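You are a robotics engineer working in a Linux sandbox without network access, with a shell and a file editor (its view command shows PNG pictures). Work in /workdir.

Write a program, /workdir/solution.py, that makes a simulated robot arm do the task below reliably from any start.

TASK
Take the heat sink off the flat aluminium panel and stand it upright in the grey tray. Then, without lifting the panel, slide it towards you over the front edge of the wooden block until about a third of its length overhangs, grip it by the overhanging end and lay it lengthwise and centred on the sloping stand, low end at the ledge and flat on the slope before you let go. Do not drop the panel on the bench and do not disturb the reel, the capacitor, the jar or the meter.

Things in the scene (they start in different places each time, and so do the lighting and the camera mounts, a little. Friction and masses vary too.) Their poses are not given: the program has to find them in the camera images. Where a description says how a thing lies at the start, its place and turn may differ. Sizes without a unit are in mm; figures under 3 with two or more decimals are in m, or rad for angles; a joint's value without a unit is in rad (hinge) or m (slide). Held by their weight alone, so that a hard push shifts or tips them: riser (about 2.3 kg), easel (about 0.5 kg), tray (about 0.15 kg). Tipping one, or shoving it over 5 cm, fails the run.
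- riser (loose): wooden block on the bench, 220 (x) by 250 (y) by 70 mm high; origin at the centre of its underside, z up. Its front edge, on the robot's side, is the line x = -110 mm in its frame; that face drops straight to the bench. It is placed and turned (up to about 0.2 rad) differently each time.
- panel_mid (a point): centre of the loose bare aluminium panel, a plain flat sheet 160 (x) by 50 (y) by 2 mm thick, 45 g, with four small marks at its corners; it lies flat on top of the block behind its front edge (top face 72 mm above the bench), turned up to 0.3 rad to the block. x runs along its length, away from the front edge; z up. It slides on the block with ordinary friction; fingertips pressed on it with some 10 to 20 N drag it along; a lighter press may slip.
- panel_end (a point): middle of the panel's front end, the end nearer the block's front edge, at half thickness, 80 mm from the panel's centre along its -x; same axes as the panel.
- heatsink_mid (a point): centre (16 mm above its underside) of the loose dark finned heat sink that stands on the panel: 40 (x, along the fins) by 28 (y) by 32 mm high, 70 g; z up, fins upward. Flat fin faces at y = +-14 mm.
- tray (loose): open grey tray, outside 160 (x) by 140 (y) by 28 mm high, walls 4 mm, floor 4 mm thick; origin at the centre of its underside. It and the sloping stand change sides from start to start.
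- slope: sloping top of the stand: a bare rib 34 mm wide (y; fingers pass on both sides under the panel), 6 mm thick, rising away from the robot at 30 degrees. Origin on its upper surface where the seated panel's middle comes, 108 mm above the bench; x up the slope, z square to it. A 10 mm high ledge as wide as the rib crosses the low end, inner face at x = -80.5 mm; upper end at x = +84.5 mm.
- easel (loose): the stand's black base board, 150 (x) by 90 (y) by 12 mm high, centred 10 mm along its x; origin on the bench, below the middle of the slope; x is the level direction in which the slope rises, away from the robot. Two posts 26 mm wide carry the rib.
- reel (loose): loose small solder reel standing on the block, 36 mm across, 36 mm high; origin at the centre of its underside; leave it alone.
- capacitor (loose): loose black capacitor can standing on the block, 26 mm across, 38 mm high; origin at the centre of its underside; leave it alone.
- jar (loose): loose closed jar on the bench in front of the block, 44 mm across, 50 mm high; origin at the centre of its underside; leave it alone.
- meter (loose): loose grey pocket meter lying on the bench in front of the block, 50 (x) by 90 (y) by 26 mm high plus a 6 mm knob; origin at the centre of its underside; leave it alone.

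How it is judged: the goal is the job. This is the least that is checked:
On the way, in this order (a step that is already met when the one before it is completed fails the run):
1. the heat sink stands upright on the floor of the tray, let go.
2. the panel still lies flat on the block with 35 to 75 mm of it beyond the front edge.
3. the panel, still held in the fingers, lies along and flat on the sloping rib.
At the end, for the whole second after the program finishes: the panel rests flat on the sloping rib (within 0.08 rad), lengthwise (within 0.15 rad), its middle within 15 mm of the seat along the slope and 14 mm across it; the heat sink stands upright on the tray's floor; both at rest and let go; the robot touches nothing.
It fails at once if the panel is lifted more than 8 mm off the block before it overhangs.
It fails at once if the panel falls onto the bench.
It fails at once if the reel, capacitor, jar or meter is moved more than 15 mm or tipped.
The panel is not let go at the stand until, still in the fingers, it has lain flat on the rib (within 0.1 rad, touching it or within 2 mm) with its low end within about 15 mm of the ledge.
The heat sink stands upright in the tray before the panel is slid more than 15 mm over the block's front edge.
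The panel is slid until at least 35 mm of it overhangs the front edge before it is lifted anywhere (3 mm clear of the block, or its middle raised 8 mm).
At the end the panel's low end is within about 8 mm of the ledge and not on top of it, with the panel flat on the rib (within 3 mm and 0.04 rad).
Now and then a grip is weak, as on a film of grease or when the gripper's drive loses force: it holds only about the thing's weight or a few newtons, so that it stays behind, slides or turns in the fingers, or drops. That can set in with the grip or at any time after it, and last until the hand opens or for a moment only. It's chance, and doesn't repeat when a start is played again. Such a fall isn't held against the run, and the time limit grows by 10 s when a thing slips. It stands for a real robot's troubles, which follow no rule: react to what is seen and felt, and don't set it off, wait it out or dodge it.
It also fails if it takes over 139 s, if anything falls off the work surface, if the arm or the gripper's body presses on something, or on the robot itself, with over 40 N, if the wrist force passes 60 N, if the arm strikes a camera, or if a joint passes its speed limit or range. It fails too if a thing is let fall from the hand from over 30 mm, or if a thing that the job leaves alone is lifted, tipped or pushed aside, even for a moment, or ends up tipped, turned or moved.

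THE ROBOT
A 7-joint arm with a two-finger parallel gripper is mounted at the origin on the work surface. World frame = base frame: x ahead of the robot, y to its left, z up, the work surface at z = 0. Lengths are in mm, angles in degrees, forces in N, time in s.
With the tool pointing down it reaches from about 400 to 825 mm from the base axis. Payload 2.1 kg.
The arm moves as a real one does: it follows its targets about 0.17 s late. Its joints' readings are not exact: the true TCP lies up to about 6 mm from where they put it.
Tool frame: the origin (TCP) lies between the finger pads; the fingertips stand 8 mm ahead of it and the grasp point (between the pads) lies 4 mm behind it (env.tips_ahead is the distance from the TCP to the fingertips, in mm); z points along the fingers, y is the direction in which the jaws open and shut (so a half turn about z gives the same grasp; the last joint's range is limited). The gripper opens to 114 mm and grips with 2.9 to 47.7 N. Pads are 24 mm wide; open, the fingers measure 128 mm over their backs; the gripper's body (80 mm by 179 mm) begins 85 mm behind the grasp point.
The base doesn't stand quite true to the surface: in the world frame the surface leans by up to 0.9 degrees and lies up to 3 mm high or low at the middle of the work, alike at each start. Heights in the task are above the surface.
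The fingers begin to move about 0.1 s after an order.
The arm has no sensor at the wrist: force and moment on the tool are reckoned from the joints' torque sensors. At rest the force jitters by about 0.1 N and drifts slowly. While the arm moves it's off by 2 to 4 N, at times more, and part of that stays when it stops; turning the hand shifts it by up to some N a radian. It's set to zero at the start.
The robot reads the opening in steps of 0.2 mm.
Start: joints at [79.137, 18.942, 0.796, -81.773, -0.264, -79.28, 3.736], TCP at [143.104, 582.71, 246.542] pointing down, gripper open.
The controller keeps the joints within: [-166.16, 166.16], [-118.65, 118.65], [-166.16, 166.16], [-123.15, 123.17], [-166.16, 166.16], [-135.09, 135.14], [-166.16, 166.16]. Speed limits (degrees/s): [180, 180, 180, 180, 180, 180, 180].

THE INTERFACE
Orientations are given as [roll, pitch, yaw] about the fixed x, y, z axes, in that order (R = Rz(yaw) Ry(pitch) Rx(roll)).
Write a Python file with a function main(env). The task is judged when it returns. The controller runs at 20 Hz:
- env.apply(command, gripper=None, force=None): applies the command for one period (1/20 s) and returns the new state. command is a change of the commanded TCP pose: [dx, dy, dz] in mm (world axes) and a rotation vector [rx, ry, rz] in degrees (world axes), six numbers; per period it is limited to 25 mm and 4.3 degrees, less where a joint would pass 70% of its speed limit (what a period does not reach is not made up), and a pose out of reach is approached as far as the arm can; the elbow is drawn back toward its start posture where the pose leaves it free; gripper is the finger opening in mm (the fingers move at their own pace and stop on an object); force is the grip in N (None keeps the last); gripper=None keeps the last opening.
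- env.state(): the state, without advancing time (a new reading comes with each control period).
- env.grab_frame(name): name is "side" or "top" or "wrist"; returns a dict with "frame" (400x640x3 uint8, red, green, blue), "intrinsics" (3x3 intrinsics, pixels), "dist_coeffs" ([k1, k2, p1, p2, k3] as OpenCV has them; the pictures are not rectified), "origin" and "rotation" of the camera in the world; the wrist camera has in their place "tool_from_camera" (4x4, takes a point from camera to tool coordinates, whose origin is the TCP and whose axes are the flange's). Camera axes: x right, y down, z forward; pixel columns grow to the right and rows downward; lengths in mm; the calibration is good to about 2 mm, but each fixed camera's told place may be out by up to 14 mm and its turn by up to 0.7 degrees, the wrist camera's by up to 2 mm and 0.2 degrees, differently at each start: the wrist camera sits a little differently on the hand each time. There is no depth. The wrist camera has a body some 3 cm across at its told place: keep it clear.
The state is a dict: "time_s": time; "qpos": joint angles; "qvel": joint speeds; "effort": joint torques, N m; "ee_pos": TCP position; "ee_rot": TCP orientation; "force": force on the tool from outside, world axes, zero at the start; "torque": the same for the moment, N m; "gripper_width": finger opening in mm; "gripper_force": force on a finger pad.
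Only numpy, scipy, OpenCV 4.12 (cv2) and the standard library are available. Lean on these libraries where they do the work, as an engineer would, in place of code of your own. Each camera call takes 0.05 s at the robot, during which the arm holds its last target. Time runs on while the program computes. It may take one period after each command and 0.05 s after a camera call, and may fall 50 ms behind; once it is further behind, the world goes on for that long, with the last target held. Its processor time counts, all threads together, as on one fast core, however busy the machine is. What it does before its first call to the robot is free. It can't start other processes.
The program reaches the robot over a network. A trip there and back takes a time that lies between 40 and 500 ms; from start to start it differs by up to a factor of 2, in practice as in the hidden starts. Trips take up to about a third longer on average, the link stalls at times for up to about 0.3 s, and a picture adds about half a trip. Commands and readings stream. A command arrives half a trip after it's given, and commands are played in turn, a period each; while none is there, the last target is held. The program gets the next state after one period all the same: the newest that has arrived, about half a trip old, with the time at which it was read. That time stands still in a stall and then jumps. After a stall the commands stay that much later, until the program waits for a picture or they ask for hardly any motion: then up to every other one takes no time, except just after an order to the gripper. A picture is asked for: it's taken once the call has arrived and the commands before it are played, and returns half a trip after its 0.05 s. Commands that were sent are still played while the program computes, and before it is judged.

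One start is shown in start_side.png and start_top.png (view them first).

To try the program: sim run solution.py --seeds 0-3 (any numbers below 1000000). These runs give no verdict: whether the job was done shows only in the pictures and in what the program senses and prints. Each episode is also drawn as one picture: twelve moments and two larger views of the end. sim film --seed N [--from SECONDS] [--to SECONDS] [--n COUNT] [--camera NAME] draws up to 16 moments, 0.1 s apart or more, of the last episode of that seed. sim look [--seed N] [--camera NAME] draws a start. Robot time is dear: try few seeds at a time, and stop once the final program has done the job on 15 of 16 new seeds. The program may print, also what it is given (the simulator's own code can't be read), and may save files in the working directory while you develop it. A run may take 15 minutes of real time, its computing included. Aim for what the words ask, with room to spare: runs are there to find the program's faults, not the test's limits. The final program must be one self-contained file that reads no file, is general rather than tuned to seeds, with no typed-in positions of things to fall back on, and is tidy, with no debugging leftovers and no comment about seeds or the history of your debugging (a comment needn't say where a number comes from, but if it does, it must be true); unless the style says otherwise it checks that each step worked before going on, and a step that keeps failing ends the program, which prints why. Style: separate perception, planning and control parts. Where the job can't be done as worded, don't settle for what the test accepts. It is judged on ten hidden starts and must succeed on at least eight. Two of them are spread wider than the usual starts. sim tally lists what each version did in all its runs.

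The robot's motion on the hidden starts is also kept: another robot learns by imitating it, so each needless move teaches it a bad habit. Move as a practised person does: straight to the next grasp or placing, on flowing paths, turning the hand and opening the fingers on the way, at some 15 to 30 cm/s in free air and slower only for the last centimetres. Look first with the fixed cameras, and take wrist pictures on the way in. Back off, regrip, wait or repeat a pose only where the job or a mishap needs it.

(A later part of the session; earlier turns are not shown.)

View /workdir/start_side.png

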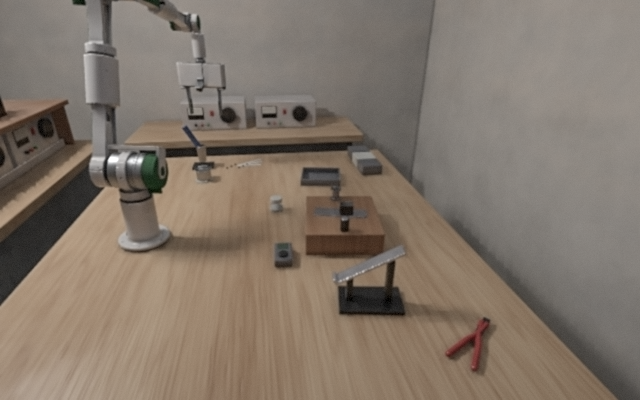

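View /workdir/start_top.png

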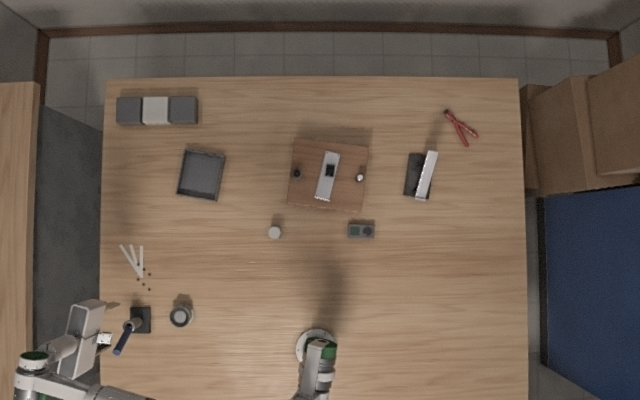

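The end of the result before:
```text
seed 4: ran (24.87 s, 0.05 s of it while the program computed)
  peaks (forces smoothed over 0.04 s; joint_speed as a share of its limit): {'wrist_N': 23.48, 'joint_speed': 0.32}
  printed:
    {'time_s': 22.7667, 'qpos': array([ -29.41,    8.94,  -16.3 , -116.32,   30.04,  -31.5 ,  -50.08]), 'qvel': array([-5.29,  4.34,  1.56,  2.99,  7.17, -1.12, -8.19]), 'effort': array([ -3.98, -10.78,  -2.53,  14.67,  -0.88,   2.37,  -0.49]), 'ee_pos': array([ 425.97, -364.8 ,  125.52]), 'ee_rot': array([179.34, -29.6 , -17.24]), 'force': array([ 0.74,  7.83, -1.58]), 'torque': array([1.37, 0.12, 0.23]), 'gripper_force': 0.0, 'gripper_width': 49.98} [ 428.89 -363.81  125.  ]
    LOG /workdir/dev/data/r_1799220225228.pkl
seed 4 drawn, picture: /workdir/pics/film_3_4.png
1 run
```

```bash
cd /workdir; cat > dev/show.py <<'E'
import sys,pickle,glob,numpy as np,cv2
np.set_printoptions(precision=2,suppress=True,linewidth=200)
f=sorted(glob.glob('dev/data/r_*'))[int(sys.argv[1]) if len(sys.argv)>1 else -1]
L=pickle.load(open(f,'rb'))
ims=[l[2]['frame'][...,::-1] for l in L if l[0]=='f']
while len(ims)%3: ims.append(ims[0]*0)
cv2.imwrite('dev/m.png',np.vstack([np.hstack(ims[i:i+3]) for i in range(0,len(ims),3)]))
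p=np.array([141.26,584.35,246.25])
for i,l in enumerate(L):
    s=l[-1]
    if l[0]=='a': p=p+l[1][:3]
    print(i,l[0],'%.2f'%s['time_s'],p,s['ee_pos'],s['ee_rot'],s['force'],s['torque'],'%.1f %.1f'%(s['gripper_width'],s['gripper_force']))
E
python3 dev/show.py > dev/log.txt; awk 'NR%2==0 || $2=="f"' dev/log.txt | cut -c1-170; python3 -c "import matplotlib"
```

View /workdir/dev/m.png

View /workdir/pics/film_3_4.png

```text
0 f 0.42 [141.26 584.35 246.25] [141.11 584.41 246.25] [-179.68   -0.18   76.2 ] [ 0.33  0.07 -0.06] [ 0.   -0.05  0.03] 113.6 0.0
1 f 1.09 [141.26 584.35 246.25] [141.12 584.4  246.25] [-179.68   -0.18   76.2 ] [ 0.8   0.81 -0.25] [ 0.14 -0.12  0.07] 113.6 0.0
3 a 1.19 [142.14 583.28 246.14] [141.13 584.41 246.26] [-179.68   -0.18   76.2 ] [ 0.79  0.69 -0.13] [ 0.11 -0.13  0.07] 113.6 0.0
5 a 1.29 [144.73 580.14 245.8 ] [141.13 584.41 246.25] [-179.68   -0.18   76.2 ] [ 0.98  0.68 -0.21] [ 0.11 -0.13  0.07] 113.6 0.0
7 a 1.38 [148.92 575.06 245.25] [141.11 584.41 246.25] [-179.68   -0.18   76.2 ] [ 0.77  0.84 -0.09] [ 0.11 -0.15  0.07] 113.6 0.0
9 a 1.49 [154.63 568.13 244.51] [141.12 584.41 246.25] [-179.68   -0.18   76.2 ] [0.84 0.61 0.08] [ 0.09 -0.14  0.07] 113.6 0.0
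11 a 1.58 [161.76 559.49 243.58] [141.1  584.4  246.28] [-179.68   -0.18   76.2 ] [ 0.77  0.7  -0.04] [ 0.09 -0.12  0.05] 113.0 0.0
13 a 1.69 [170.21 549.24 242.49] [141.56 584.19 247.19] [-179.72   -0.27   76.18] [ 0.58  0.36 -0.73] [ 0.08 -0.11  0.05] 102.2 0.0
15 a 1.79 [179.89 537.49 241.23] [142.9  582.02 248.01] [-179.82   -0.31   75.98] [ 1.11  1.29 -0.11] [ 0.18 -0.15  0.08] 88.9 0.0
17 a 1.89 [190.7  524.37 239.82] [147.33 576.75 247.  ] [-179.93   -0.21   75.38] [-0.    1.03  0.17] [ 0.14 -0.01  0.03] 75.5 0.0
19 a 1.99 [202.56 509.99 238.28] [153.78 569.47 245.81] [-179.97   -0.13   74.41] [ 1.3   1.35 -0.07] [ 0.18 -0.19  0.1 ] 63.2 0.0
21 a 2.09 [215.36 494.46 236.61] [161.15 560.82 244.63] [-179.99   -0.07   73.26] [0.32 1.55 0.34] [ 0.24 -0.08  0.07] 60.4 0.0
23 a 2.19 [229.01 477.9  234.84] [169.65 550.78 243.43] [179.99  -0.04  71.92] [-0.38  1.91  0.67] [0.25 0.02 0.03] 60.0 0.0
25 a 2.29 [243.42 460.42 232.96] [179.22 539.35 242.15] [179.98  -0.01  70.39] [-1.45  2.38  0.69] [ 0.3   0.19 -0.03] 60.0 0.0
27 a 2.39 [258.5  442.13 231.  ] [189.8  526.63 240.78] [179.97   0.    68.69] [0.01 1.64 0.11] [ 0.23 -0.01  0.03] 60.0 0.0
29 a 2.49 [274.14 423.16 228.97] [201.38 512.64 239.26] [179.96   0.02  66.83] [-0.16  2.44  0.02] [0.4  0.03 0.03] 60.0 0.0
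31 a 2.58 [290.25 403.61 226.87] [212.82 498.83 237.76] [179.96   0.03  64.98] [-0.15  2.86  0.39] [0.41 0.02 0.03] 60.0 0.0
33 a 2.69 [306.74 383.61 224.73] [227.28 481.34 235.86] [179.95   0.04  62.65] [-0.86  3.01  0.06] [ 0.46  0.11 -0.  ] 60.0 0.0
35 a 2.79 [323.52 363.26 222.55] [241.46 464.22 234.03] [179.94   0.05  60.36] [ 0.74  2.68 -0.01] [ 0.4  -0.16  0.09] 60.0 0.0
37 a 2.89 [340.48 342.68 220.34] [256.32 446.26 232.1 ] [179.93   0.06  57.94] [-0.57  3.12  0.6 ] [ 0.43  0.07 -0.  ] 60.0 0.0
39 a 2.98 [357.54 321.99 218.12] [270.45 429.18 230.26] [179.92   0.07  55.64] [-0.68  2.18 -0.12] [ 0.3   0.08 -0.02] 60.0 0.0
41 a 3.09 [374.6  301.29 215.91] [287.72 408.29 227.97] [179.91   0.08  52.87] [-1.35  2.26  0.27] [ 0.32  0.15 -0.05] 60.0 0.0
43 a 3.19 [391.56 280.71 213.7 ] [304.06 388.51 225.82] [179.9    0.09  50.23] [ 0.53  2.71 -0.16] [ 0.43 -0.07  0.02] 60.0 0.0
45 a 3.29 [408.34 260.37 211.52] [320.71 368.32 223.66] [179.89   0.1   47.53] [-0.78  3.56  0.54] [ 0.5   0.12 -0.06] 60.0 0.0
47 a 3.39 [424.83 240.36 209.37] [337.56 347.87 221.46] [179.88   0.11  44.8 ] [ 1.01  3.44 -0.42] [ 0.52 -0.13  0.03] 60.0 0.0
49 a 3.48 [440.94 220.81 207.28] [353.06 329.   219.57] [179.88   0.1   42.28] [ 0.46  4.33 -0.91] [ 0.67 -0.09 -0.01] 60.0 0.0
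51 a 3.59 [456.58 201.84 205.24] [371.51 306.61 218.5 ] [179.92  -0.05  39.29] [-0.41  3.96 -0.68] [ 0.63  0.07 -0.08] 60.0 0.0
53 a 3.69 [471.65 183.56 203.28] [388.17 285.82 216.4 ] [179.93  -0.06  36.54] [-1.68  3.64  0.4 ] [ 0.54  0.25 -0.14] 60.0 0.0
55 a 3.78 [486.06 166.08 201.41] [402.25 266.13 213.08] [179.91   0.14  34.04] [0.43 5.06 0.35] [ 0.75 -0.08 -0.06] 60.0 0.0
57 a 3.88 [499.72 149.51 199.63] [418.04 245.63 210.22] [179.9    0.24  31.35] [-0.27  4.43 -0.96] [ 0.71 -0.05 -0.08] 60.0 0.0
59 a 3.97 [512.52 133.98 197.97] [431.47 229.28 208.47] [179.89   0.24  29.15] [-0.07  4.26 -0.26] [ 0.68 -0.02 -0.09] 60.0 0.0
61 a 3.97 [524.38 119.6  196.43] [431.47 229.28 208.47] [179.89   0.24  29.15] [-0.07  4.26 -0.26] [ 0.68 -0.02 -0.09] 60.0 0.0
63 a 4.18 [535.19 106.48 195.02] [464.94 188.51 204.14] [179.86   0.25  23.68] [-0.31  4.16  0.12] [ 0.68  0.01 -0.12] 60.0 0.0
65 a 4.29 [544.87  94.74 193.76] [479.12 168.9  202.41] [179.69   0.25  21.19] [ 0.6   3.28 -1.25] [ 0.64 -0.06 -0.16] 60.0 0.0
67 a 4.39 [553.32  84.49 192.66] [484.62 162.35 202.13] [179.73   0.22  20.21] [-0.08  4.41 -0.35] [ 0.76 -0.01 -0.17] 60.0 0.0
69 a 4.48 [560.45  75.84 191.74] [486.45 165.04 201.58] [-179.96    0.31   20.34] [-1.57  7.29 -0.54] [ 0.95  0.09 -0.12] 60.0 0.0
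71 a 4.58 [566.16  68.92 190.99] [495.28 153.55 200.44] [179.84   0.49  19.02] [-0.59  6.46 -0.12] [ 0.94  0.05 -0.21] 60.0 0.0
73 a 4.69 [570.35  63.83 190.45] [509.89 139.36 198.65] [179.79   0.15  17.04] [-0.36  4.87 -0.48] [ 0.76  0.05 -0.18] 60.0 0.0
75 a 4.79 [572.94  60.7  190.11] [522.25 124.55 197.17] [179.74   0.06  15.07] [0.81 4.2  0.74] [ 0.66 -0.13 -0.12] 60.0 0.0
77 a 4.89 [573.82  59.62 190.  ] [533.44 109.77 195.85] [179.69   0.05  13.14] [ 0.56  6.5  -0.22] [ 0.98 -0.11 -0.21] 60.0 0.0
79 a 4.99 [573.82  59.62 190.  ] [543.64  95.99 194.55] [179.67   0.05  11.37] [ 0.31  6.09 -1.15] [ 0.97 -0.09 -0.22] 60.0 0.0
81 a 5.08 [573.82  59.62 190.  ] [551.68  85.91 193.5 ] [179.66   0.06  10.08] [ 0.35  7.36 -0.43] [ 1.09 -0.06 -0.26] 60.0 0.0
83 a 5.19 [573.82  59.62 190.  ] [559.7   76.33 192.43] [179.66   0.1    8.75] [0.87 5.82 0.71] [ 0.85 -0.12 -0.2 ] 60.0 0.0
84 f 6.01 [573.82  59.62 190.  ] [576.89  58.55 190.53] [179.66   0.13   6.23] [ 0.2   6.11 -0.76] [ 0.96 -0.07 -0.25] 60.0 0.0
85 a 6.06 [573.53  59.59 189.21] [576.83  58.51 190.74] [179.66   0.11   6.23] [ 0.51  6.37 -0.88] [ 1.   -0.12 -0.24] 60.0 0.0
87 a 6.16 [571.49  59.37 183.75] [576.34  58.52 190.68] [179.67   0.13   6.23] [ 0.75  5.94 -1.12] [ 0.93 -0.17 -0.2 ] 60.0 0.0
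89 a 6.26 [568.21  59.02 174.95] [576.02  58.68 190.56] [179.68   0.14   6.25] [ 0.99  5.84 -0.28] [ 0.89 -0.17 -0.2 ] 60.0 0.0
91 a 6.35 [564.52  58.62 165.04] [575.81  59.   190.49] [179.68   0.15   6.29] [0.73 4.74 0.01] [ 0.73 -0.14 -0.15] 60.0 0.0
93 a 6.46 [561.24  58.26 156.25] [575.69  59.38 190.37] [179.69   0.15   6.32] [0.61 5.08 0.17] [ 0.77 -0.13 -0.17] 60.0 0.0
95 a 6.56 [559.2   58.04 150.78] [575.34  58.65 189.15] [179.67   0.13   6.26] [0.6  5.57 1.3 ] [ 0.79 -0.06 -0.2 ] 60.0 0.0
97 a 6.65 [558.91  58.01 150.  ] [573.91  58.14 185.23] [179.68   0.13   6.23] [1.36 4.51 1.15] [ 0.64 -0.17 -0.13] 60.0 0.0
99 a 6.75 [558.91  58.01 150.  ] [571.14  57.59 177.9 ] [179.68   0.15   6.2 ] [2.23 5.54 1.45] [ 0.76 -0.3  -0.13] 60.0 0.0
101 a 6.86 [558.91  58.01 150.  ] [567.41  57.08 168.12] [179.68   0.19   6.18] [1.07 5.46 0.22] [ 0.81 -0.19 -0.17] 60.0 0.0
103 f 7.53 [558.91  58.01 150.  ] [560.83  56.35 150.39] [179.68   0.16   6.19] [2.06 5.87 0.71] [ 0.86 -0.31 -0.16] 60.0 0.0
105 a 7.62 [555.96  57.69 148.52] [560.8   56.36 150.35] [179.68   0.16   6.19] [2.26 5.86 0.53] [ 0.86 -0.32 -0.15] 60.0 0.0
107 a 7.73 [548.6   56.89 144.81] [560.78  56.37 150.31] [179.68   0.16   6.19] [2.12 5.92 0.5 ] [ 0.87 -0.32 -0.16] 60.0 0.0
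109 a 7.83 [539.02  55.85 140.  ] [560.77  56.38 150.3 ] [179.68   0.17   6.19] [2.28 5.86 0.44] [ 0.88 -0.35 -0.15] 60.0 0.0
111 a 7.93 [529.45  54.81 135.18] [560.76  56.39 150.3 ] [179.68   0.17   6.19] [2.15 6.11 0.45] [ 0.89 -0.34 -0.15] 60.0 0.0
113 a 8.03 [522.08  54.02 131.48] [560.47  56.35 150.07] [179.68   0.15   6.19] [2.59 6.51 0.28] [ 0.95 -0.4  -0.16] 59.0 0.0
115 a 8.13 [519.14  53.7  130.  ] [557.81  56.05 148.71] [179.67   0.14   6.19] [ 2.58  6.17 -0.43] [ 0.94 -0.4  -0.16] 48.6 0.0
117 a 8.23 [519.14  53.7  130.  ] [551.73  55.36 145.68] [179.68   0.16   6.18] [2.69 6.84 0.46] [ 1.02 -0.39 -0.18] 35.5 0.0
119 a 8.33 [519.14  53.7  130.  ] [543.38  53.77 141.55] [179.68   0.17   6.11] [1.14 7.04 0.49] [ 1.   -0.18 -0.23] 23.3 0.0
121 a 8.43 [519.14  53.7  130.  ] [535.17  52.31 137.52] [179.68   0.18   6.05] [1.1  6.39 0.09] [ 0.97 -0.24 -0.2 ] 20.4 0.0
122 f 9.06 [519.14  53.7  130.  ] [521.74  52.6  130.29] [179.68   0.04   6.24] [0.99 4.52 0.46] [ 0.65 -0.16 -0.13] 20.0 0.0
123 a 9.11 [519.14  53.7  129.11] [521.6   52.47 130.29] [179.68   0.06   6.23] [1.33 4.67 0.72] [ 0.67 -0.17 -0.13] 20.0 0.0
125 a 9.21 [519.14  53.7  123.06] [521.38  52.27 130.27] [179.68   0.1    6.21] [1.04 5.24 1.26] [ 0.74 -0.13 -0.16] 20.0 0.0
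127 a 9.31 [519.14  53.7  113.58] [521.25  52.14 130.28] [179.68   0.12   6.19] [0.92 4.81 0.93] [ 0.69 -0.14 -0.15] 20.0 0.0
129 a 9.41 [519.14  53.7  103.42] [521.16  52.08 130.28] [179.68   0.14   6.19] [0.89 5.15 0.98] [ 0.73 -0.12 -0.17] 20.0 0.0
131 a 9.51 [519.14  53.7   95.31] [521.1   52.07 130.25] [179.68   0.15   6.19] [0.96 4.99 1.29] [ 0.71 -0.13 -0.15] 20.0 0.0
133 a 9.61 [519.14  53.7   92.  ] [520.9   52.04 129.41] [179.69   0.14   6.19] [1.32 4.49 0.94] [ 0.65 -0.18 -0.13] 20.0 0.0
135 a 9.70 [519.14  53.7   92.  ] [521.39  52.1  126.82] [179.71  -0.03   6.19] [1.21 4.91 1.04] [ 0.71 -0.19 -0.15] 20.0 0.0
137 a 9.81 [519.14  53.7   92.  ] [521.37  52.02 118.48] [179.69  -0.02   6.19] [2.03 4.69 1.22] [ 0.68 -0.25 -0.12] 20.0 0.0
139 a 9.91 [519.14  53.7   92.  ] [521.13  51.87 108.68] [179.66   0.07   6.18] [0.43 6.2  0.79] [ 0.92 -0.07 -0.24] 20.0 0.0
141 a 10.00 [519.14  53.7   92.  ] [520.88  51.93 100.62] [179.66   0.15   6.18] [ 0.55  5.52 -0.16] [ 0.86 -0.14 -0.2 ] 20.0 0.0
143 a 10.11 [519.14  53.7   92.  ] [520.74  51.98  94.97] [179.67   0.2    6.18] [0.81 5.66 0.04] [ 0.83 -0.11 -0.19] 20.0 0.0
145 a 10.21 [519.14  53.7   91.5 ] [520.88  52.23  93.18] [179.71   0.18   6.2 ] [0.76 6.26 1.23] [ 0.89 -0.06 -0.22] 20.0 0.0
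147 a 10.30 [519.14  53.7   91.  ] [521.02  52.17  92.66] [179.7    0.16   6.19] [0.11 5.95 1.29] [ 0.83  0.01 -0.23] 20.0 0.0
149 a 10.41 [519.14  53.7   90.5 ] [521.    52.12  92.22] [179.69   0.18   6.19] [-0.33  5.54  1.22] [ 0.77  0.05 -0.23] 20.0 0.0
151 a 10.50 [519.14  53.7   90.  ] [520.93  52.09  91.9 ] [179.68   0.21   6.19] [-0.12  5.52  1.71] [ 0.77  0.05 -0.23] 20.0 0.0
153 a 10.60 [519.14  53.7   89.5 ] [520.87  52.05  91.56] [179.67   0.24   6.19] [0.11 6.   1.55] [ 0.85  0.06 -0.25] 20.0 0.0
155 a 10.70 [519.14  53.7   89.  ] [520.82  52.04  91.13] [179.67   0.25   6.19] [0.19 6.02 1.29] [ 0.84  0.01 -0.24] 20.0 0.0
157 a 10.81 [519.14  53.7   88.5 ] [520.81  52.01  90.64] [179.67   0.26   6.19] [-0.14  5.7   1.09] [ 0.83  0.04 -0.25] 20.0 0.0
159 a 10.91 [519.14  53.7   88.  ] [520.8   52.02  90.17] [179.66   0.26   6.19] [-0.1   6.38  1.38] [ 0.91  0.06 -0.26] 20.0 0.0
161 a 11.01 [519.14  53.7   87.5 ] [520.81  52.    89.72] [179.67   0.25   6.19] [0.03 6.44 1.19] [ 0.91  0.01 -0.24] 20.0 0.0
163 a 11.11 [519.14  53.7   87.  ] [520.82  52.01  89.28] [179.67   0.25   6.19] [0.24 6.16 1.03] [ 0.9  -0.02 -0.24] 20.0 0.0
165 a 11.21 [519.14  53.7   86.5 ] [520.89  52.02  89.02] [179.67   0.22   6.19] [0.17 6.32 1.4 ] [ 0.89  0.02 -0.25] 20.0 0.0
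167 a 11.30 [519.14  53.7   86.  ] [520.92  52.04  88.76] [179.67   0.2    6.19] [-0.27  6.46  1.35] [ 0.92  0.05 -0.27] 20.0 0.0
169 a 11.41 [519.14  53.7   85.5 ] [520.97  52.06  88.38] [179.68   0.18   6.19] [-0.26  6.73  1.45] [ 0.95  0.06 -0.28] 20.0 0.0
171 a 11.50 [519.14  53.7   85.  ] [520.97  52.04  87.98] [179.68   0.17   6.19] [0.2  6.56 1.44] [ 0.94  0.02 -0.26] 20.0 0.0
173 a 11.61 [519.14  53.7   84.5 ] [521.    52.05  87.56] [179.68   0.16   6.19] [0.12 6.51 1.23] [ 0.95  0.01 -0.26] 20.0 0.0
175 a 11.70 [519.14  53.7   84.  ] [521.03  52.06  87.21] [179.68   0.15   6.19] [0.48 6.61 0.8 ] [ 0.92 -0.07 -0.23] 20.0 0.0
177 a 11.81 [519.14  53.7   83.5 ] [521.05  52.05  86.79] [179.68   0.14   6.19] [1.15 6.54 1.29] [ 0.93 -0.13 -0.22] 20.0 0.0
179 a 11.90 [519.14  53.7   83.  ] [521.08  52.09  86.45] [179.69   0.12   6.19] [1.05 6.23 1.07] [ 0.9  -0.13 -0.21] 20.0 0.0
181 a 12.01 [519.14  53.7   82.5 ] [521.11  52.08  86.06] [179.69   0.11   6.19] [1.17 6.33 0.9 ] [ 0.92 -0.15 -0.21] 20.0 0.0
183 a 12.10 [519.14  53.7   82.  ] [521.15  52.1   85.72] [179.69   0.09   6.19] [1.37 6.16 0.79] [ 0.89 -0.2  -0.19] 20.0 0.0
185 a 12.21 [519.14  53.7   81.5 ] [521.19  52.12  85.36] [179.69   0.07   6.19] [1.19 6.68 0.7 ] [ 0.98 -0.22 -0.21] 20.0 0.0
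187 a 12.31 [519.14  53.7   81.  ] [521.23  52.12  85.01] [179.7    0.06   6.19] [1.72 6.39 0.67] [ 0.96 -0.24 -0.2 ] 20.0 0.0
189 a 12.41 [519.14  53.7   80.5 ] [521.25  52.11  84.5 ] [179.69   0.06   6.19] [1.48 7.   1.27] [ 1.03 -0.2  -0.23] 20.0 0.0
191 a 12.50 [519.14  53.7   80.  ] [521.16  52.1   83.74] [179.69   0.09   6.19] [1.5  6.67 0.82] [ 0.97 -0.22 -0.21] 20.0 0.0
193 a 12.60 [519.14  53.7   79.5 ] [521.08  52.07  82.94] [179.68   0.12   6.19] [1.19 6.88 0.56] [ 1.02 -0.17 -0.23] 20.0 0.0
195 a 12.71 [519.14  53.7   79.  ] [521.03  52.06  82.19] [179.68   0.15   6.19] [0.96 6.45 1.26] [ 0.91 -0.12 -0.22] 20.0 0.0
197 a 12.81 [519.14  53.7   78.5 ] [521.01  52.07  81.58] [179.68   0.16   6.19] [1.18 5.87 1.26] [ 0.84 -0.15 -0.19] 20.0 0.0
199 a 12.90 [519.14  53.7   78.  ] [520.99  52.05  81.07] [179.68   0.16   6.19] [0.98 6.15 0.96] [ 0.89 -0.13 -0.21] 20.0 0.0
201 a 13.01 [519.14  53.7   77.5 ] [520.99  52.06  80.5 ] [179.68   0.17   6.19] [0.86 6.   1.32] [ 0.85 -0.1  -0.21] 20.0 0.0
203 a 13.10 [519.14  53.7   77.  ] [520.98  52.05  80.04] [179.68   0.17   6.19] [0.62 6.13 1.04] [ 0.86 -0.06 -0.22] 20.0 0.0
205 a 13.21 [519.14  53.7   76.5 ] [520.99  52.05  79.48] [179.68   0.17   6.19] [0.85 6.64 1.62] [ 0.92 -0.06 -0.24] 20.0 0.0
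207 a 13.30 [519.14  53.7   76.  ] [520.98  52.05  79.03] [179.68   0.17   6.19] [1.09 6.41 1.9 ] [ 0.89 -0.12 -0.21] 20.0 0.0
209 a 13.41 [519.14  53.7   75.5 ] [520.99  52.05  78.5 ] [179.68   0.17   6.19] [1.04 6.58 2.78] [ 0.95 -0.09 -0.23] 20.0 0.6
211 a 13.51 [519.14  53.7   75.  ] [520.98  52.04  78.48] [179.68   0.19   6.19] [1.03 6.56 3.57] [ 0.96 -0.07 -0.22] 20.0 1.1
213 a 13.61 [519.14  53.7   74.5 ] [520.98  52.05  78.43] [179.68   0.2    6.19] [0.94 6.69 5.83] [ 1.02 -0.09 -0.23] 20.0 2.2
215 a 13.70 [519.14  53.7   74.  ] [520.97  52.04  78.38] [179.67   0.22   6.19] [0.77 7.09 7.71] [ 1.1  -0.07 -0.24] 20.0 3.1
217 a 13.80 [519.14  53.7   73.5 ] [520.99  52.05  78.36] [179.67   0.23   6.23] [0.86 7.12 9.3 ] [ 1.14 -0.04 -0.23] 20.0 3.9
219 a 13.91 [519.14  53.7   73.25] [521.02  52.06  78.32] [179.68   0.23   6.39] [ 0.45  6.9  11.27] [ 1.16  0.05 -0.21] 20.0 4.9
221 a 14.00 [519.14  53.7   73.25] [521.05  52.06  78.3 ] [179.68   0.22   6.42] [ 0.08  7.07 13.07] [ 1.17  0.15 -0.2 ] 20.0 5.8
223 a 14.11 [519.14  53.7   73.25] [521.05  52.05  78.25] [179.68   0.23   6.43] [-0.61  6.89 14.81] [ 1.19  0.31 -0.19] 20.0 6.8
225 a 14.21 [519.14  53.7   73.25] [521.05  52.05  78.21] [179.68   0.23   6.44] [-1.28  6.99 17.03] [ 1.23  0.43 -0.18] 20.0 7.7
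227 a 14.31 [519.14  53.7   73.25] [521.06  52.05  78.2 ] [179.68   0.23   6.44] [-1.85  7.25 18.56] [ 1.26  0.57 -0.18] 20.0 8.5
229 a 14.40 [519.14  53.7   73.25] [521.05  52.05  78.16] [179.68   0.23   6.44] [-2.14  7.09 19.4 ] [ 1.28  0.65 -0.18] 20.0 9.1
231 a 14.50 [519.14  53.7   73.25] [521.07  52.04  78.18] [179.68   0.24   6.44] [-2.52  7.14 20.31] [ 1.29  0.7  -0.18] 20.0 9.4
233 a 14.61 [519.14  53.7   73.25] [521.07  52.05  78.15] [179.68   0.24   6.44] [-2.45  7.14 21.01] [ 1.29  0.73 -0.18] 20.0 9.7
235 a 14.70 [519.14  53.7   73.25] [521.07  52.05  78.15] [179.68   0.25   6.45] [-2.72  7.12 21.28] [ 1.3   0.78 -0.18] 20.0 9.9
237 a 14.81 [519.14  53.7   73.25] [521.05  52.04  78.13] [179.68   0.26   6.45] [-2.92  7.12 21.93] [ 1.29  0.82 -0.17] 20.0 10.2
239 f 15.48 [519.14  53.7   73.25] [521.08  52.05  78.11] [179.68   0.3    6.45] [-3.89  6.83 24.19] [ 1.29  0.99 -0.17] 20.0 11.4
241 a 15.58 [519.14  53.7   76.56] [521.07  52.04  78.1 ] [179.68   0.3    6.45] [-3.71  6.96 24.19] [ 1.28  1.   -0.17] 20.0 11.4
243 a 15.68 [519.14  53.7   85.6 ] [521.08  52.04  78.11] [179.68   0.3    6.45] [-3.61  6.82 24.33] [ 1.28  1.   -0.16] 20.0 11.4
245 a 15.78 [519.14  53.7   99.02] [521.07  52.04  78.1 ] [179.67   0.3    6.45] [-3.76  6.89 24.4 ] [ 1.28  1.01 -0.16] 20.0 11.4
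247 a 15.88 [519.14  53.7  115.47] [521.07  52.05  78.1 ] [179.68   0.3    6.45] [-3.85  6.59 24.41] [ 1.28  1.   -0.17] 20.0 11.4
249 a 15.97 [519.14  53.7  133.61] [521.12  51.81  78.12] [179.64   0.3    6.5 ] [-3.76  6.3  23.28] [ 1.21  0.99 -0.15] 20.6 11.1
251 a 16.08 [519.14  53.7  152.08] [521.82  47.31  78.59] [179.2    0.24   6.3 ] [1.   4.82 6.03] [ 0.7  -0.15 -0.21] 31.4 2.9
253 a 16.18 [519.14  53.7  169.54] [518.19  47.43  80.9 ] [179.5    0.65   5.62] [ 0.39  4.4  -1.35] [ 0.78 -0.14 -0.24] 44.5 0.0
255 a 16.28 [519.14  53.7  184.65] [516.55  52.53  91.8 ] [179.7    0.9    6.48] [ 0.23  5.19 -1.07] [ 0.77 -0.1  -0.19] 49.4 0.0
257 a 16.38 [519.14  53.7  196.05] [520.28  51.65 106.69] [179.69   0.35   6.32] [ 0.29  5.15 -1.17] [ 0.82 -0.12 -0.2 ] 50.0 0.0
259 a 16.48 [519.14  53.7  202.39] [520.48  51.12 124.7 ] [179.7    0.32   6.25] [0.74 5.84 0.74] [ 0.85 -0.14 -0.2 ] 50.0 0.0
261 a 16.58 [519.05  53.12 203.22] [520.58  51.22 142.07] [179.69   0.31   6.26] [ 1.72  5.42 -1.71] [ 0.96 -0.33 -0.18] 50.0 0.0
263 a 16.68 [518.38  48.66 203.05] [520.73  51.54 157.98] [179.69   0.29   6.29] [0.95 4.58 0.12] [ 0.75 -0.16 -0.17] 50.0 0.0
265 a 16.78 [517.1   40.17 202.73] [520.82  52.24 175.03] [179.69   0.26   6.36] [ 0.59  4.68 -0.48] [ 0.74 -0.13 -0.17] 50.0 0.0
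267 a 16.88 [515.28  28.1  202.27] [520.66  53.21 187.89] [179.7    0.26   6.43] [-0.23  5.38 -0.96] [ 0.82 -0.07 -0.21] 50.0 0.0
269 a 16.98 [512.98  12.89 201.68] [520.9   52.95 196.83] [179.69   0.2    6.36] [-0.39  5.59  0.3 ] [ 0.87  0.05 -0.25] 50.0 0.0
271 a 17.08 [510.28  -5.   201.  ] [520.75  52.04 200.77] [179.7    0.19   6.26] [ 0.66  7.19 -0.09] [ 1.07 -0.12 -0.27] 50.0 0.0
273 a 17.18 [507.25 -25.13 200.22] [520.31  49.8  202.  ] [179.71   0.21   6.1 ] [-0.44  6.31 -0.15] [ 0.93  0.03 -0.25] 50.0 0.0
275 a 17.28 [503.94 -47.05 199.38] [520.61  42.45 203.6 ] [179.68   0.05   5.63] [0.74 7.12 0.29] [ 1.03 -0.12 -0.25] 50.0 0.0
277 a 17.38 [500.43 -70.32 198.49] [519.38  31.23 204.1 ] [179.68   0.01   4.84] [2.3  6.96 0.95] [ 1.   -0.35 -0.19] 50.0 0.0
279 a 17.48 [496.78 -94.48 197.57] [517.1   18.07 203.26] [179.67   0.05   3.93] [ 2.04  7.17 -0.29] [ 1.09 -0.32 -0.23] 50.0 0.0
281 a 17.58 [ 493.07 -119.08  196.62] [513.97  -0.33 202.16] [179.67   0.1    2.67] [ 1.2   7.87 -0.01] [ 1.15 -0.2  -0.28] 50.0 0.0
283 a 17.68 [ 489.36 -143.69  195.68] [510.88 -19.62 201.19] [179.67   0.13   1.36] [ 1.94  6.36 -0.45] [ 0.96 -0.31 -0.21] 50.0 0.0
285 a 17.78 [ 485.71 -167.85  194.75] [507.6  -40.76 200.24] [179.67   0.15  -0.06] [1.04 7.33 0.27] [ 1.1  -0.14 -0.3 ] 50.0 0.0
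287 a 17.88 [ 482.2  -191.12  193.86] [504.16 -63.34 199.92] [179.68   0.08  -1.58] [ 1.22  6.97 -0.02] [ 1.01 -0.21 -0.26] 50.0 0.0
289 a 17.98 [ 478.89 -213.04  193.02] [500.14 -87.03 199.81] [179.69   0.    -3.19] [ 1.66  7.46 -0.2 ] [ 1.15 -0.26 -0.31] 50.0 0.0
291 a 18.07 [ 475.86 -233.17  192.25] [ 495.26 -109.06  197.96] [179.71   0.15  -4.71] [1.43 7.18 0.1 ] [ 1.08 -0.23 -0.3 ] 50.0 0.0
293 a 18.18 [ 473.16 -251.06  191.56] [ 490.33 -135.29  196.37] [179.73   0.26  -6.51] [1.07 5.69 0.7 ] [ 0.86 -0.18 -0.26] 50.0 0.0
295 a 18.28 [ 470.86 -266.27  190.98] [ 486.81 -159.4   195.46] [179.73   0.23  -8.16] [ 1.7   7.22 -1.2 ] [ 1.1  -0.31 -0.32] 50.0 0.0
297 a 18.38 [ 469.04 -278.34  190.52] [ 483.2  -182.8   194.58] [179.73   0.22  -9.75] [1.86 6.96 0.12] [ 1.05 -0.31 -0.31] 50.0 0.0
299 a 18.48 [ 467.76 -286.83  190.19] [ 479.92 -205.13  193.74] [179.72   0.19 -11.27] [1.77 7.48 0.54] [ 1.1  -0.24 -0.34] 50.0 0.0
301 a 18.58 [ 467.09 -291.29  190.02] [ 476.85 -225.98  192.96] [179.71   0.16 -12.69] [ 2.05  6.98 -0.3 ] [ 1.07 -0.36 -0.32] 50.0 0.0
303 a 18.68 [ 467.   -291.87  190.  ] [ 473.63 -245.16  192.26] [179.71   0.16 -14.03] [ 1.09  7.52 -0.34] [ 1.13 -0.23 -0.36] 50.0 0.0
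305 a 18.78 [ 467.   -291.87  190.  ] [ 470.43 -262.4   191.69] [179.67   0.18 -15.24] [ 1.65  7.42 -0.44] [ 1.18 -0.33 -0.39] 50.0 0.0
307 a 18.88 [ 467.   -291.87  190.  ] [ 469.23 -275.43  191.3 ] [179.68   0.15 -16.12] [2.03 6.55 0.69] [ 1.   -0.33 -0.32] 50.0 0.0
309 f 19.54 [ 467.   -291.87  190.  ] [ 470.13 -292.29  189.54] [179.68   0.24 -17.01] [1.93 7.73 0.34] [ 1.15 -0.31 -0.38] 50.0 0.0
311 a 19.65 [ 466.2  -291.62  189.16] [ 470.09 -292.5   189.51] [179.68   0.24 -17.03] [ 1.88  8.2  -0.  ] [ 1.22 -0.31 -0.4 ] 50.0 0.0
313 a 19.75 [ 464.02 -290.94  186.88] [ 469.76 -293.07  189.75] [179.67   0.22 -17.1 ] [1.96 8.01 0.26] [ 1.18 -0.3  -0.38] 50.0 0.0
315 a 19.85 [ 460.81 -289.95  183.52] [ 469.51 -293.44  190.14] [179.67   0.18 -17.14] [1.61 7.74 0.04] [ 1.18 -0.26 -0.39] 50.0 0.0
317 a 19.95 [ 456.91 -288.75  179.44] [ 469.39 -293.68  190.44] [179.66   0.14 -17.17] [1.5  8.75 0.12] [ 1.31 -0.24 -0.44] 50.0 0.0
319 a 20.05 [ 452.67 -287.43  175.  ] [ 469.62 -293.83  190.82] [179.66  -0.02 -17.17] [ 2.15  7.58 -0.6 ] [ 1.15 -0.35 -0.37] 50.0 0.0
321 a 20.15 [ 448.43 -286.12  170.56] [ 468.84 -293.76  189.83] [179.62  -0.83 -17.18] [ 2.05  8.1  -0.02] [ 1.25 -0.32 -0.39] 50.0 0.0
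323 a 20.25 [ 444.53 -284.92  166.48] [ 466.84 -293.25  187.81] [179.62  -2.7  -17.18] [2.5  7.06 0.39] [ 1.09 -0.37 -0.29] 50.0 0.0
325 a 20.35 [ 441.32 -283.92  163.12] [ 462.74 -290.53  184.96] [179.75  -5.09 -17.08] [1.61 7.25 0.64] [ 1.13 -0.25 -0.24] 50.0 0.0
327 a 20.45 [ 439.14 -283.25  160.84] [ 459.98 -288.77  181.25] [179.8   -8.68 -16.98] [3.63 7.95 0.78] [ 1.25 -0.49 -0.14] 50.0 0.0
329 a 20.55 [ 438.34 -283.    160.  ] [ 456.05 -287.45  177.13] [179.83 -12.8  -16.95] [2.79 5.33 0.49] [ 0.9  -0.35 -0.02] 50.0 0.0
331 a 20.65 [ 438.34 -283.    160.  ] [ 451.92 -286.01  172.78] [179.88 -17.08 -16.94] [ 2.29  7.27 -1.2 ] [ 1.22 -0.26  0.03] 50.0 0.0
333 a 20.74 [ 438.34 -283.    160.  ] [ 448.26 -284.64  168.94] [179.93 -20.84 -16.94] [ 1.06  6.37 -0.71] [ 1.08 -0.05  0.06] 50.0 0.0
335 a 20.85 [ 438.34 -283.    160.  ] [ 444.41 -283.25  165.01] [179.96 -24.66 -16.95] [ 1.84  6.06 -0.15] [ 1.02 -0.12  0.16] 50.0 0.0
336 f 21.47 [ 438.34 -283.    160.  ] [ 442.05 -281.84  160.34] [179.75 -29.78 -16.91] [ 1.4   7.62 -1.59] [1.3  0.1  0.26] 50.0 0.0
337 a 21.51 [ 438.23 -283.91  159.6 ] [ 441.76 -282.32  160.36] [179.72 -29.79 -16.93] [ 0.56  7.68 -1.73] [1.3  0.2  0.21] 50.0 0.0
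339 a 21.61 [ 437.48 -290.46  156.77] [ 441.24 -283.02  160.32] [179.7  -29.81 -17.  ] [ 0.64  7.92 -1.29] [1.36 0.15 0.24] 50.0 0.0
341 a 21.72 [ 436.18 -301.75  151.88] [ 440.93 -283.44  160.32] [179.69 -29.82 -17.04] [ 1.1   8.29 -0.78] [1.36 0.07 0.25] 50.0 0.0
343 a 21.82 [ 434.55 -315.89  145.76] [ 440.77 -283.67  160.31] [179.68 -29.82 -17.07] [ 1.14  8.11 -0.57] [1.35 0.07 0.25] 50.0 0.0
345 a 21.92 [ 432.82 -330.97  139.23] [ 440.72 -283.78  160.33] [179.68 -29.83 -17.07] [ 1.16  8.1  -0.54] [1.34 0.09 0.25] 50.0 0.0
347 a 22.01 [ 431.19 -345.11  133.11] [ 440.39 -284.51  160.16] [179.7  -29.9  -17.04] [ 2.09  9.24 -0.61] [ 1.5  -0.05  0.33] 50.0 0.0
349 a 22.11 [ 429.89 -356.4   128.23] [ 438.24 -288.49  156.38] [179.81 -29.71 -17.13] [ 1.46  8.3  -0.95] [1.35 0.04 0.28] 50.0 0.0
351 a 22.21 [ 429.13 -362.95  125.39] [ 437.14 -297.7   152.35] [179.89 -29.71 -17.3 ] [ 2.54  8.4  -1.68] [ 1.4  -0.09  0.31] 50.0 0.0
353 a 22.32 [ 429.03 -363.86  125.  ] [ 435.66 -311.33  146.53] [179.96 -29.71 -17.49] [ 1.66  8.8  -1.19] [1.51 0.01 0.3 ] 50.0 0.0
355 a 22.42 [ 429.03 -363.86  125.  ] [ 434.14 -325.76  140.67] [179.88 -29.74 -17.48] [ 1.42  7.65 -1.54] [1.31 0.06 0.24] 50.0 0.0
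357 a 22.52 [ 429.03 -363.86  125.  ] [ 432.5  -339.14  134.9 ] [179.83 -29.73 -17.43] [ 2.13  7.62 -1.77] [ 1.31 -0.02  0.27] 50.0 0.0
359 a 22.62 [ 429.03 -363.86  125.  ] [ 429.65 -351.98  129.69] [179.56 -29.58 -17.27] [ 1.86  7.48 -2.34] [1.3  0.02 0.24] 50.0 0.0
361 a 22.72 [ 429.03 -363.86  125.  ] [ 426.29 -362.47  126.29] [179.27 -29.57 -17.13] [ 1.68  6.42 -1.47] [ 1.22 -0.04  0.24] 50.0 0.0
363 f 23.38 [ 429.03 -363.86  125.  ] [ 430.94 -365.31  125.26] [179.65 -29.82 -17.13] [ 0.73  6.79 -1.23] [1.18 0.16 0.21] 50.0 0.0
Traceback (most recent call last):
  File "<string>", line 1, in <module>
    import matplotlib
ModuleNotFoundError: No module named 'matplotlib'
```

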